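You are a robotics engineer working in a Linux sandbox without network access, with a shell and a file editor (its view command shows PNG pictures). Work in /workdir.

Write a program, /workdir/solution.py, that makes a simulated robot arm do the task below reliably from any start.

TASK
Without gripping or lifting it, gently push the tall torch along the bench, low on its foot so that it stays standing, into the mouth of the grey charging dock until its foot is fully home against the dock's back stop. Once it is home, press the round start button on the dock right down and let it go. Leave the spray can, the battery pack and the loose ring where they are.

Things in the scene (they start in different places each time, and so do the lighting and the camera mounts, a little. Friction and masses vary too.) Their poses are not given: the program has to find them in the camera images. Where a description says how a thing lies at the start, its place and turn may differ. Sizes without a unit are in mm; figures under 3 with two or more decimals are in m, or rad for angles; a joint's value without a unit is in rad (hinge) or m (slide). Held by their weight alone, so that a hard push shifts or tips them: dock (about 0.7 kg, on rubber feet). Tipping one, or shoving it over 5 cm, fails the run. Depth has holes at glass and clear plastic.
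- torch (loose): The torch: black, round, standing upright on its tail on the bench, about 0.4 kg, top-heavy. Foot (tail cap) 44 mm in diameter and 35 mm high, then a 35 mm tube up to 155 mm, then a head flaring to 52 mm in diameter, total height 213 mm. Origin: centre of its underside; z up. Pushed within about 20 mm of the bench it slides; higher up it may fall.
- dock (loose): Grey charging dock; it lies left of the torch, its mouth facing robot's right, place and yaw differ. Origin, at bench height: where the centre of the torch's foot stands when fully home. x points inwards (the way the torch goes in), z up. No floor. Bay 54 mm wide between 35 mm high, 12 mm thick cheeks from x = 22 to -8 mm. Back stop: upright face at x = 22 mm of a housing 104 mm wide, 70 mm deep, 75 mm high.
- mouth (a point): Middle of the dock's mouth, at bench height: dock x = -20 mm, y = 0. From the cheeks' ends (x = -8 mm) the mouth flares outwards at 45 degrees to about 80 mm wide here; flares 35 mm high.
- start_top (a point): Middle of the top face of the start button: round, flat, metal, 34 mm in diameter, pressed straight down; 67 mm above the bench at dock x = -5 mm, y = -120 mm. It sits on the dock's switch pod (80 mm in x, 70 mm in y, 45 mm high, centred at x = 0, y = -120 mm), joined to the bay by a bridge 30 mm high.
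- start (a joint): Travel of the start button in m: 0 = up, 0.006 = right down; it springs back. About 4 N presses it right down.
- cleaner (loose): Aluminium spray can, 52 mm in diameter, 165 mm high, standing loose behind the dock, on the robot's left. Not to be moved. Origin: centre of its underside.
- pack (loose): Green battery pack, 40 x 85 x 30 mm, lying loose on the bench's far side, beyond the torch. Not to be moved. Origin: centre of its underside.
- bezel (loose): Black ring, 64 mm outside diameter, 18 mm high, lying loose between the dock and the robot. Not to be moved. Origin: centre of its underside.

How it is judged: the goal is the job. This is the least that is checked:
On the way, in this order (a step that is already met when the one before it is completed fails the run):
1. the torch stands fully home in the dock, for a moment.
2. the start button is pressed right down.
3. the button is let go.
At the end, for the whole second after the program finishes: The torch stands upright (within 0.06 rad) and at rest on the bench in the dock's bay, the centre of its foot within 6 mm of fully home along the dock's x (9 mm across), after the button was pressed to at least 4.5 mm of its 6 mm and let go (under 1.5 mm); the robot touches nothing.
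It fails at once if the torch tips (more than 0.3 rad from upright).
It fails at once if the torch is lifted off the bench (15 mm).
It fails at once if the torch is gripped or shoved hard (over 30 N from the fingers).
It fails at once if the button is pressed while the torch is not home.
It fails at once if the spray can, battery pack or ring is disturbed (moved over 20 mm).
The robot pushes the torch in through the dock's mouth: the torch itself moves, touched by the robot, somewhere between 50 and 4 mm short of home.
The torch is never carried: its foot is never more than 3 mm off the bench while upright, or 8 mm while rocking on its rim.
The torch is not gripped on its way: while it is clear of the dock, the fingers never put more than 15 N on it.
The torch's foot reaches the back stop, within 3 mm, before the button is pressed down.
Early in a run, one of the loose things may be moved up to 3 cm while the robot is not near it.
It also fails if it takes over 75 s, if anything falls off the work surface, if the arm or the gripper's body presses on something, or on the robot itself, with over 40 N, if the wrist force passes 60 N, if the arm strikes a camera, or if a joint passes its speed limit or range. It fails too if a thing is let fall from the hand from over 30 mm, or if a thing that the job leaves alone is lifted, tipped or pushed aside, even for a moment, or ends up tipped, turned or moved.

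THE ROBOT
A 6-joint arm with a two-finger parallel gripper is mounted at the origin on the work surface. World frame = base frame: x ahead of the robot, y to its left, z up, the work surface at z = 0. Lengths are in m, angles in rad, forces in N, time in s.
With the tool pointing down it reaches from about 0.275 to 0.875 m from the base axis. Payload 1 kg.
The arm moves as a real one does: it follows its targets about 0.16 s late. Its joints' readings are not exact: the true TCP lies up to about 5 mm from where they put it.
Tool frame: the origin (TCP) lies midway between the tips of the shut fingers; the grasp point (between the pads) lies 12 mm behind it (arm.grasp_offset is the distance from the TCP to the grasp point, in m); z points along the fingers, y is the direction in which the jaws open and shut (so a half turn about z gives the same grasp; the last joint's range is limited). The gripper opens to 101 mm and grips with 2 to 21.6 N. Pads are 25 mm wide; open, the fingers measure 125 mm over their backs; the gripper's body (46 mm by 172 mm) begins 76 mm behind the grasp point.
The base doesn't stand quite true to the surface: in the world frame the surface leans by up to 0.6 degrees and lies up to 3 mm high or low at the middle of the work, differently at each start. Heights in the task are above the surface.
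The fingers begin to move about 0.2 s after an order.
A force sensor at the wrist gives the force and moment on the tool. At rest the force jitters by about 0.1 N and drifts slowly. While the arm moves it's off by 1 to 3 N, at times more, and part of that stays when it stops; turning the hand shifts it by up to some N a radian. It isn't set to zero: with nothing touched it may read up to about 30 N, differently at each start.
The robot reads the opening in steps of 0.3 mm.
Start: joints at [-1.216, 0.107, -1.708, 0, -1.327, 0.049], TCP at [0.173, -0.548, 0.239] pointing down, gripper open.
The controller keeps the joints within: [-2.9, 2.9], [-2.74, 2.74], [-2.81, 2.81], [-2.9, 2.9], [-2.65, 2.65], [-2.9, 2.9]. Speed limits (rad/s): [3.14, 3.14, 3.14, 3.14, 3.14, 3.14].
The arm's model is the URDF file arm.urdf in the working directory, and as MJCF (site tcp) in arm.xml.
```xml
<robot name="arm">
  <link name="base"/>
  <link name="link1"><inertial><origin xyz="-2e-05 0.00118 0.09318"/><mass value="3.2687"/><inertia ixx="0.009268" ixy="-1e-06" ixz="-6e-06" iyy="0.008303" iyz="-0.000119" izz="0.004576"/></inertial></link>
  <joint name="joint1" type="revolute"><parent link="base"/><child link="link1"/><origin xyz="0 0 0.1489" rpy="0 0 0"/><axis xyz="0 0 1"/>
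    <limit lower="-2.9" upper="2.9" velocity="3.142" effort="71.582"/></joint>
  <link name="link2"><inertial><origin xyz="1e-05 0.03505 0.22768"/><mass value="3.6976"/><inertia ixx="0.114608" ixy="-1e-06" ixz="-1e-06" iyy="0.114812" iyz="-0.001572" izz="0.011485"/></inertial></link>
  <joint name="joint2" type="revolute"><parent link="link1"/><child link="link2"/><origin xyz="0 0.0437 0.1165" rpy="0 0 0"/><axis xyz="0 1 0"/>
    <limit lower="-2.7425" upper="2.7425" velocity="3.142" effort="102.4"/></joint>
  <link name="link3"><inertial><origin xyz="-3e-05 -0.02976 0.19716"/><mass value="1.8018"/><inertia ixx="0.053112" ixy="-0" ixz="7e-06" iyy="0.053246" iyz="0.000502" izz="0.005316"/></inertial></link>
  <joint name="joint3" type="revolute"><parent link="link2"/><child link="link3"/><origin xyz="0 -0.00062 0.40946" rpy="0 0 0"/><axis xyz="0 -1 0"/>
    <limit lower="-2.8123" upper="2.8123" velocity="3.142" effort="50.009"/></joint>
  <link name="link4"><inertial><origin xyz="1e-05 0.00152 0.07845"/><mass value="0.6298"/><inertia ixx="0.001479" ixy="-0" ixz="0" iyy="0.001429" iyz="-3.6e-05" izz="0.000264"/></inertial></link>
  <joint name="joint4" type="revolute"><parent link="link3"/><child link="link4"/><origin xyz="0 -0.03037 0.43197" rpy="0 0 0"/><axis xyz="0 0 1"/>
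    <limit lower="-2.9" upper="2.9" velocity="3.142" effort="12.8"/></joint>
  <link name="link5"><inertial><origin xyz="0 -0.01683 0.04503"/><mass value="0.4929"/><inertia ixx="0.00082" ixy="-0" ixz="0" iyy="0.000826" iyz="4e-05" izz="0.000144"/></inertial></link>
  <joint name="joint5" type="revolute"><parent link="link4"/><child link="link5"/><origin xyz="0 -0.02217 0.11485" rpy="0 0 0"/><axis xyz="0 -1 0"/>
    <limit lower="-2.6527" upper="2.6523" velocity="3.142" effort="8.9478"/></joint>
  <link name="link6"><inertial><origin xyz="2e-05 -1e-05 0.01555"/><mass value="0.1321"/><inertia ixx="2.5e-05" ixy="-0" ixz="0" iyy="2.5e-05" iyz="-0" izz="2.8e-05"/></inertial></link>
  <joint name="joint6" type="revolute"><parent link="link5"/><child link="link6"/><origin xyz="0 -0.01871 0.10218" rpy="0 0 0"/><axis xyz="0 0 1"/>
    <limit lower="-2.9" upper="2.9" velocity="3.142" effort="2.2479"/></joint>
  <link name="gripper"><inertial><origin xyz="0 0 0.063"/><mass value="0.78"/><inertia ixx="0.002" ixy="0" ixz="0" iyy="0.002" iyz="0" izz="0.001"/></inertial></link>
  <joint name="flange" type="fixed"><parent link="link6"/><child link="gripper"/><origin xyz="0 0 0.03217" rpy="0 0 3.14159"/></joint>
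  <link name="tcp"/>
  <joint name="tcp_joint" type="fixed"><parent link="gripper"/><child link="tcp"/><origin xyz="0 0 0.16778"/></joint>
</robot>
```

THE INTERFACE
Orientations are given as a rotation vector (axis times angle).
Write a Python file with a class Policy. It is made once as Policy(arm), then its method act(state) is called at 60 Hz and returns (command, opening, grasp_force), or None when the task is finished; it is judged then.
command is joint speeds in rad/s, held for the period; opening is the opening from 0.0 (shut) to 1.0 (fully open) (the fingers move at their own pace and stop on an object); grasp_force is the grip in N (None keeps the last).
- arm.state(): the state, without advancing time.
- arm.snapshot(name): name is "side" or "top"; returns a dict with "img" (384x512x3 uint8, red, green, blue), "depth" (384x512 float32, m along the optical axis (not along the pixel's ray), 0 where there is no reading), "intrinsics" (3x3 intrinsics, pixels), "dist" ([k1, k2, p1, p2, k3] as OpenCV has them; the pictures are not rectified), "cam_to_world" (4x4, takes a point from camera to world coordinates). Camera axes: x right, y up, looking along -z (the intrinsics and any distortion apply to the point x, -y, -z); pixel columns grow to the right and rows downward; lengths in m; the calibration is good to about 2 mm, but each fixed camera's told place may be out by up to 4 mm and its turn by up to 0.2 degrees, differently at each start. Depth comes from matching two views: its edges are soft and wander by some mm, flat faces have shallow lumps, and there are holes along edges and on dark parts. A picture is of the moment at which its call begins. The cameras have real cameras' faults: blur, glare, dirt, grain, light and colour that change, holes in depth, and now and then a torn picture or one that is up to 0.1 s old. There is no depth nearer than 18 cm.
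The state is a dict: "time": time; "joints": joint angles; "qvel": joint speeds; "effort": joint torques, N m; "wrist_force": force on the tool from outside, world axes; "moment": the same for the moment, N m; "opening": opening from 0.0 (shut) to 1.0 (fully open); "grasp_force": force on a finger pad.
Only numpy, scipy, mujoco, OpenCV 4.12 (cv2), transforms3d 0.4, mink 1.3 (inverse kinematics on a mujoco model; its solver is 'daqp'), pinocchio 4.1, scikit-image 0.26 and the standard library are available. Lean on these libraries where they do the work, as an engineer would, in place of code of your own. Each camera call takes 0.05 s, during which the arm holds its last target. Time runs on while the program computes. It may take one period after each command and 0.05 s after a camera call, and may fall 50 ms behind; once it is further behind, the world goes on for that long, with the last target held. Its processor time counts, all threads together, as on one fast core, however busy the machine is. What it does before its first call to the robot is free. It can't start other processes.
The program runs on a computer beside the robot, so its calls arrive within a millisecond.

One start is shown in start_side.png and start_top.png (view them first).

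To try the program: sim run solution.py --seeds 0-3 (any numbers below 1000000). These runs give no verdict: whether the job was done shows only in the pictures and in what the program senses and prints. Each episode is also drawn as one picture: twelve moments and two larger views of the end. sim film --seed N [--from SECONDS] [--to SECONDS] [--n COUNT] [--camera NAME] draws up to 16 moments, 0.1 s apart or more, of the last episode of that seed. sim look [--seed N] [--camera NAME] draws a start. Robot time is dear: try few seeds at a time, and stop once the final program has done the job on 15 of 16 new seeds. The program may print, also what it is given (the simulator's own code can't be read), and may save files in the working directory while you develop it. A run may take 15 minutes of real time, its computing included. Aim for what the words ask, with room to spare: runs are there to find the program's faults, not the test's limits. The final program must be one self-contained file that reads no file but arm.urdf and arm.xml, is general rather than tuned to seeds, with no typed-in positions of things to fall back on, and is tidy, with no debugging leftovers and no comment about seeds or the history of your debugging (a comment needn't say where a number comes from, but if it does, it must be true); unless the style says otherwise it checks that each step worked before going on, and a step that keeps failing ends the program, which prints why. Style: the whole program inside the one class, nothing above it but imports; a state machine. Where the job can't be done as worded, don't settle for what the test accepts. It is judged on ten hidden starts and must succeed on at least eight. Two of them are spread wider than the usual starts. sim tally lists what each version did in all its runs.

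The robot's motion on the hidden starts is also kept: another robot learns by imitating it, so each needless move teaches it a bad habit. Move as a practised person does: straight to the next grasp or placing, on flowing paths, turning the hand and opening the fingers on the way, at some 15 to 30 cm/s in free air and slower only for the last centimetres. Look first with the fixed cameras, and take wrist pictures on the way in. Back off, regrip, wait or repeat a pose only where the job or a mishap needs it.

View /workdir/start_side.png

View /workdir/start_top.png

```bash
cd /workdir; ls -la; cat arm.xml; sim --help; nproc
```

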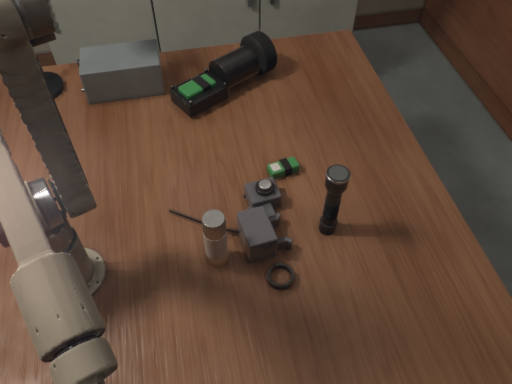

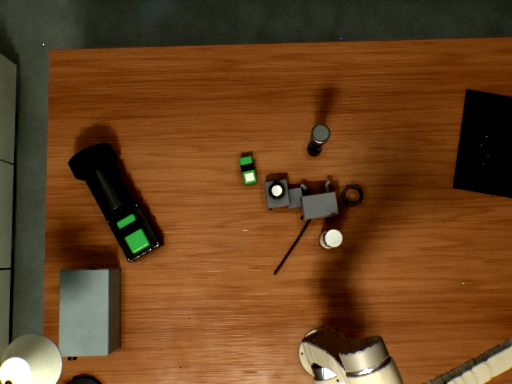

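```text
total 472
drwxr-xr-x  3 agent agent   4096 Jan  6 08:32 .
drwxr-xr-x 23 root  root    4096 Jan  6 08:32 ..
-rw-r--r--  1 agent agent   3043 Jan  1  1970 arm.urdf
-rw-r--r--  1 agent agent   2086 Jan  1  1970 arm.xml
drwxr-xr-x  2 agent agent   4096 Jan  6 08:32 pics
-rw-r--r--  1 agent agent 184700 Jan  1  1970 start_side.png
-rw-r--r--  1 agent agent 274345 Jan  1  1970 start_top.png
<mujoco model="arm">
  <compiler angle="radian" eulerseq="XYZ"/>
  <worldbody>
    <body name="link1" pos="0 0 0.1489" euler="0 0 0">
      <joint name="joint1" axis="0 0 1" range="-2.9 2.9" armature="0.785"/>
      <inertial pos="-2e-05 0.00118 0.09318" mass="3.2687" fullinertia="0.009268 0.008303 0.004576 -1e-06 -6e-06 -0.000119"/>
      <body name="link2" pos="0 0.0437 0.1165" euler="0 0 0">
        <joint name="joint2" axis="0 1 0" range="-2.7425 2.7425" armature="1.31"/>
        <inertial pos="1e-05 0.03505 0.22768" mass="3.6976" fullinertia="0.114608 0.114812 0.011485 -1e-06 -1e-06 -0.001572"/>
        <body name="link3" pos="0 -0.00062 0.40946" euler="0 0 0">
          <joint name="joint3" axis="0 -1 0" range="-2.8123 2.8123" armature="0.429"/>
          <inertial pos="-3e-05 -0.02976 0.19716" mass="1.8018" fullinertia="0.053112 0.053246 0.005316 -0 7e-06 0.000502"/>
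          <body name="link4" pos="0 -0.03037 0.43197" euler="0 0 0">
            <joint name="joint4" axis="0 0 1" range="-2.9 2.9" armature="0.0767"/>
            <inertial pos="1e-05 0.00152 0.07845" mass="0.6298" fullinertia="0.001479 0.001429 0.000264 -0 0 -3.6e-05"/>
            <body name="link5" pos="0 -0.02217 0.11485" euler="0 0 0">
              <joint name="joint5" axis="0 -1 0" range="-2.6527 2.6523" armature="0.0409"/>
              <inertial pos="0 -0.01683 0.04503" mass="0.4929" fullinertia="0.00082 0.000826 0.000144 -0 0 4e-05"/>
              <body name="link6" pos="0 -0.01871 0.10218" euler="0 0 0">
                <joint name="joint6" axis="0 0 1" range="-2.9 2.9" armature="0.00457"/>
                <inertial pos="2e-05 -1e-05 0.01555" mass="0.1321" fullinertia="2.5e-05 2.5e-05 2.8e-05 -0 0 -0"/>
                <body name="gripper" pos="0 0 0.03217" euler="0 0 3.14159">
                  <inertial pos="0 0 0.063" mass="0.78" diaginertia="0.002 0.002 0.001"/>
                  <site name="tcp" pos="0 0 0.16778"/>
                </body>
              </body>
            </body>
          </body>
        </body>
      </body>
    </body>
  </worldbody>
</mujoco>usage: sim [-h] {run,look,film,tally} ...

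positional arguments:
  {run,look,film,tally}

options:
  -h, --help            show this help message and exit
4
```

```bash
cd /workdir; sim run --help; sim look --help; sim film --help; mkdir -p dev; cat > dev/grab.py <<'E'
import numpy as np, pickle, time
class Policy:
    def __init__(s, arm): s.arm=arm
    def act(s, st):
        d={'st':st,'top':[],'side':[]}
        for i in range(3):
            for n in ('top','side'): d[n].append(s.arm.snapshot(n))
        pickle.dump(d,open('/workdir/dev/g_%d.pkl'%time.time_ns(),'wb'))
        print(st, d['top'][0]['cam_to_world'], d['side'][0]['cam_to_world'], d['top'][0]['intrinsics'],d['top'][0]['dist'],d['side'][0]['intrinsics'], [a for a in dir(s.arm) if a[0]!='_'])
        return None
E
sim run dev/grab.py --seeds 0-1; ls dev pics
```

```text
usage: sim run [-h] [--seeds SEEDS] [--film] program

positional arguments:
  program

options:
  -h, --help     show this help message and exit
  --seeds SEEDS
  --film
usage: sim look [-h] [--seed SEED] [--camera CAMERA]

options:
  -h, --help       show this help message and exit
  --seed SEED
  --camera CAMERA
usage: sim film [-h] [--seed SEED] [--from START] [--to STOP] [--n N]
                [--camera CAMERA]

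options:
  -h, --help       show this help message and exit
  --seed SEED
  --from START
  --to STOP
  --n N
  --camera CAMERA
seed 0: ran (1.6 s)
  peaks (forces smoothed over 0.04 s; joint_speed as a share of its limit): {'wrist_N': 0.55, 'joint_speed': 0.01}
  printed:
    {'time': 0.0, 'joints': array([-1.21604702,  0.11627587, -1.72198318,  0.00260673, -1.32682162,
            0.04899672]), 'qvel': array([ 0.00017295,  0.01364061, -0.01919434,  0.00388717, -0.00498849,
           -0.00020995]), 'effort': array([-1.02354385e-01, -1.63272563e+01,  1.36426700e+01, -6.08025708e-01,
           -7.16389087e-02,  1.48922155e-03]), 'wrist_force': array([ 2.34018233,  4.40341862, -7.36970334]), 'moment': array([ 0.1437378 , -0.01116603,  0.04034187]), 'grasp_force': 0.0, 'opening': 0.9994341870160811} [[-0.00591891  0.99400612 -0.10916406  0.29846252]
     [-0.9999739  -0.00633566 -0.00347119  0.12656736]
     [-0.00414201  0.10914066  0.99401769  1.48130954]
     [ 0.          0.          0.          1.        ]] [[ 0.98192188  0.13979194 -0.12762303  0.30304972]
     [-0.18922536  0.74208675 -0.64304046 -0.6367679 ]
     [ 0.00481549  0.65556501  0.75512339  0.97529785]
     [ 0.          0.          0.          1.        ]] [[484.05333333   0.         268.94      ]
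     [  0.         484.05333333 202.91333333]
     [  0.           0.           1.        ]] [-0.0024  0.      0.      0.      0.    ] [[485.216        0.         252.108     ]
     [  0.         484.65066667 179.77733333]
     [  0.           0.           1.        ]] ['Unreachable', 'grasp_offset', 'snapshot', 'state']
seed 1: ran (1.6 s)
  peaks (forces smoothed over 0.04 s; joint_speed as a share of its limit): {'wrist_N': 0.12, 'joint_speed': 0.0}
  printed:
    {'time': 0.0, 'joints': array([-1.21617901,  0.10684253, -1.70777541,  0.00250678, -1.32715858,
            0.04900747]), 'qvel': array([ 0.00117876, -0.00093354,  0.00098927,  0.00138648, -0.00071508,
            0.00029487]), 'effort': array([ 1.30311726e-01, -1.72900564e+01,  1.46637051e+01, -5.61908365e-01,
           -2.96522666e-02,  3.44169999e-03]), 'wrist_force': array([ 0.62965832, -4.26522181, -1.90219388]), 'moment': array([0.02305847, 0.00588342, 0.01442439]), 'grasp_force': 0.0, 'opening': 0.9994341870160811} [[-2.01555835e-02  9.93917784e-01 -1.08264448e-01  2.95615308e-01]
     [-9.99795062e-01 -2.02421455e-02  2.99493378e-04  1.45453395e-01]
     [-1.89383291e-03  1.08248297e-01  9.94122085e-01  1.50249645e+00]
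     [ 0.00000000e+00  0.00000000e+00  0.00000000e+00  1.00000000e+00]] [[ 0.97634804  0.18090852 -0.11839179  0.31060743]
     [-0.21463244  0.74509335 -0.63148144 -0.61624698]
     [-0.02602744  0.64195639  0.76629927  0.99254515]
     [ 0.          0.          0.          1.        ]] [[484.05333333   0.         268.94      ]
     [  0.         484.05333333 202.91333333]
     [  0.           0.           1.        ]] [-0.0024  0.      0.      0.      0.    ] [[485.216        0.         252.108     ]
     [  0.         484.65066667 179.77733333]
     [  0.           0.           1.        ]] ['Unreachable', 'grasp_offset', 'snapshot', 'state']
2 run
dev:
g_1799224427476643066.pkl
g_1799224427796516185.pkl
grab.py

pics:
```

```bash
cd /workdir; i=0; for f in $(ls dev/g_*.pkl); do mv $f dev/s$i.pkl; i=$((i+1)); done
for s in 2 3 4 5 6 7 8 9 10 11; do sim run dev/grab.py --seeds $s >/dev/null; mv dev/g_*.pkl dev/s$s.pkl; done
cat > dev/view.py <<'E'
import numpy as np, pickle, cv2, sys
ims=[]
for s in range(12):
    d=pickle.load(open(f'dev/s{s}.pkl','rb'))
    ims.append(d['top'][0]['img'][...,::-1])
cv2.imwrite('dev/a.png',np.vstack([np.hstack(ims[i:i+4]) for i in (0,4,8)]))
ims=[]
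for s in range(12):
    d=pickle.load(open(f'dev/s{s}.pkl','rb'))
    ims.append(d['side'][0]['img'][...,::-1])
cv2.imwrite('dev/b.png',np.vstack([np.hstack(ims[i:i+4]) for i in (0,4,8)]))
E
python dev/view.py; python -c "import matplotlib; print(1)"
```

View /workdir/dev/a.png

View /workdir/dev/b.png

```text
Traceback (most recent call last):
  File "<string>", line 1, in <module>
    import matplotlib; print(1)
    ^^^^^^^^^^^^^^^^^
ModuleNotFoundError: No module named 'matplotlib'
```

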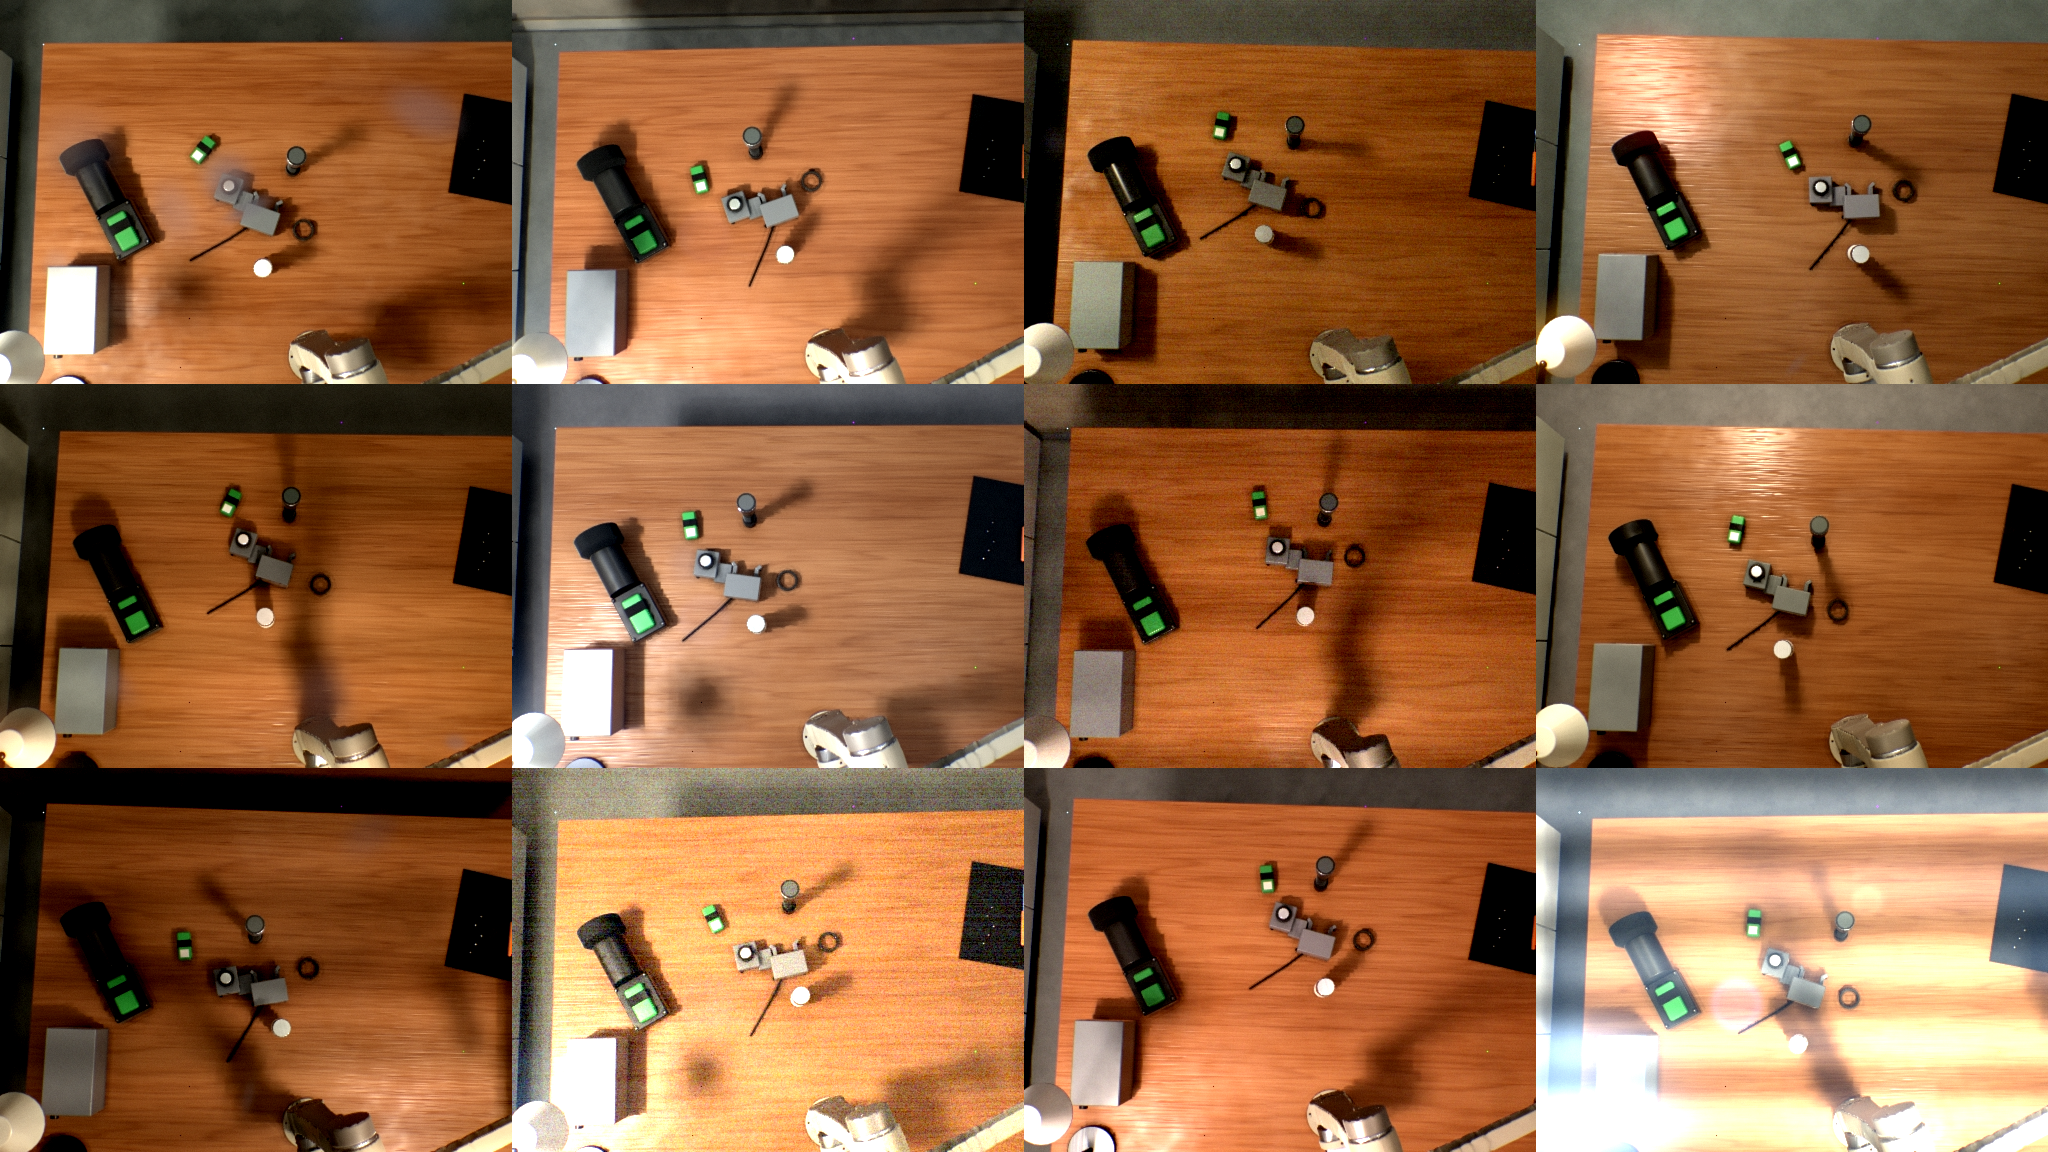

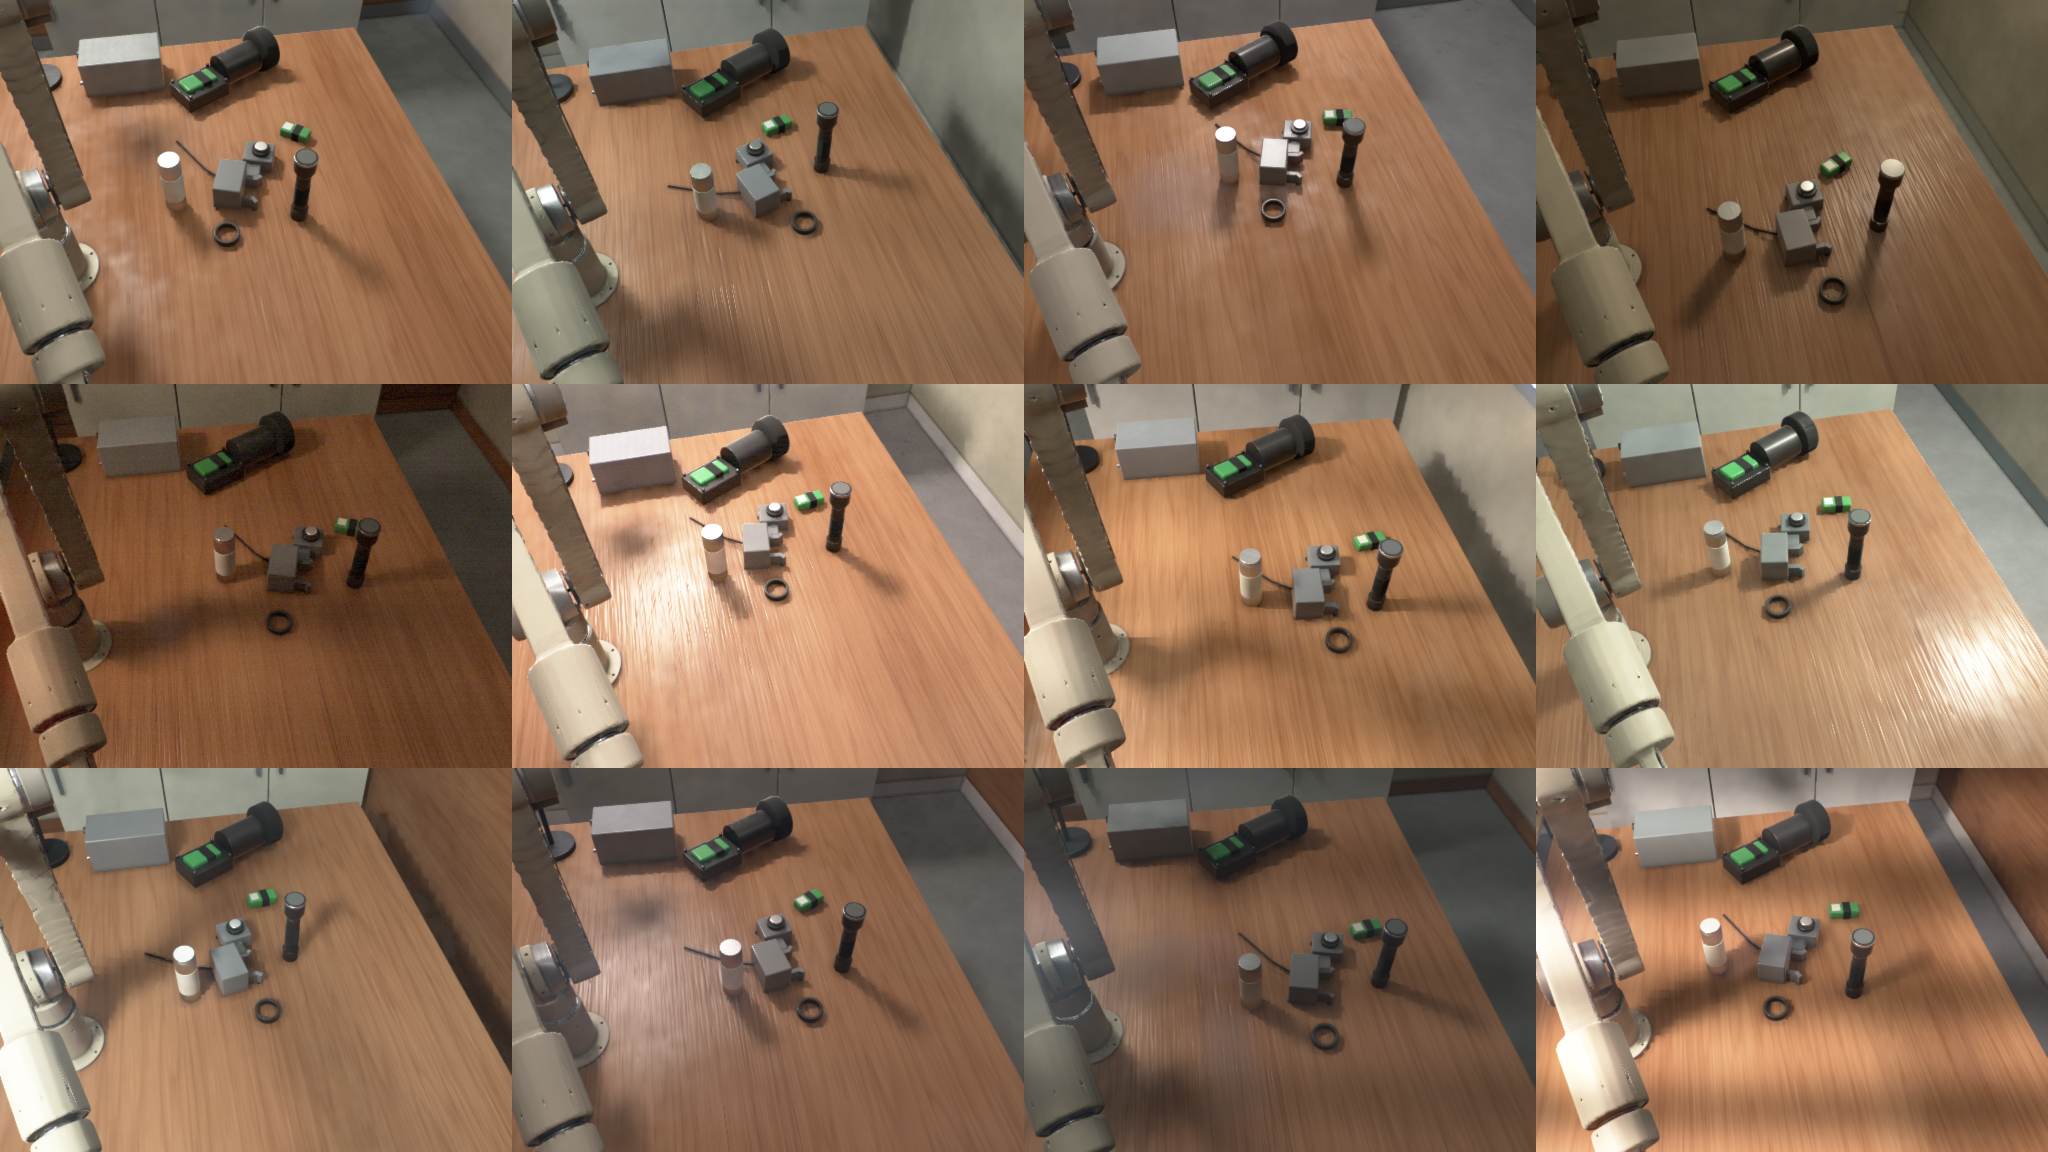

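```bash
cd /workdir; cat > dev/view2.py <<'E'
import numpy as np, pickle, cv2, sys
def cloud(s):
    K=s['intrinsics'];h,w=s['depth'].shape
    uv=np.stack(np.meshgrid(np.arange(w),np.arange(h)),-1).reshape(-1,1,2).astype(np.float32)
    n=cv2.undistortPoints(uv,K,np.array(s['dist'])).reshape(h,w,2)
    d=s['depth'];p=np.stack([n[...,0]*d,-n[...,1]*d,-d],-1)
    T=s['cam_to_world'];return p@T[:3,:3].T+T[:3,3]
if __name__=='__main__':
  rows=[]
  for s in map(int,sys.argv[1:]):
    d=pickle.load(open(f'dev/s{s}.pkl','rb'))
    r=[]
    for n,(x0,y0) in (('top',(170,90)),('side',(170,90))):
        sn=d[n][0];P=cloud(sn);v=sn['depth']>0
        m=v&(abs(P[...,2])<.015)&(P[...,0]>.15)&(P[...,0]<.85)&(abs(P[...,1]-.1)<.4)
        A=np.c_[P[m][:,:2],np.ones(m.sum())];c=np.linalg.lstsq(A,P[m][:,2],rcond=None)[0]
        print(s,n,c,np.std(A@c-P[m][:,2]),sn['dist'])
        z=cv2.applyColorMap(np.clip((P[...,2]+.01)/.23*255,0,255).astype(np.uint8),cv2.COLORMAP_TURBO);z[~v]=255
        for im in (sn['img'][...,::-1],z): r.append(cv2.resize(im[y0:y0+200,x0:x0+200],None,fx=2.5,fy=2.5,interpolation=cv2.INTER_NEAREST))
    rows.append(np.hstack(r))
  cv2.imwrite('dev/a.png',np.vstack(rows))
E
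python dev/view2.py 0 4 9 11
```

View /workdir/dev/a.png

```text
0 top [-0.00073813  0.00706573  0.00568437] 0.004307277421897465 [-0.0024  0.      0.      0.      0.    ]
0 side [-0.00344351  0.0085051  -0.0003344 ] 0.003173060172431201 [0. 0. 0. 0. 0.]
4 top [-0.00754441 -0.00260818  0.00647374] 0.004752255324853115 [-0.0024  0.      0.      0.      0.    ]
4 side [-0.00688982  0.00042096  0.00573332] 0.0031014484362726765 [0. 0. 0. 0. 0.]
9 top [-0.00693361 -0.00371338  0.00490122] 0.004813750801091542 [-0.0024  0.      0.      0.      0.    ]
9 side [-0.00792688  0.00064522  0.00078351] 0.003386327828130237 [0. 0. 0. 0. 0.]
11 top [ 0.00079326 -0.00231809 -0.00543992] 0.004863367366486061 [-0.0024  0.      0.      0.      0.    ]
11 side [ 0.00201452  0.0001393  -0.00018279] 0.003331424287993161 [0. 0. 0. 0. 0.]
```

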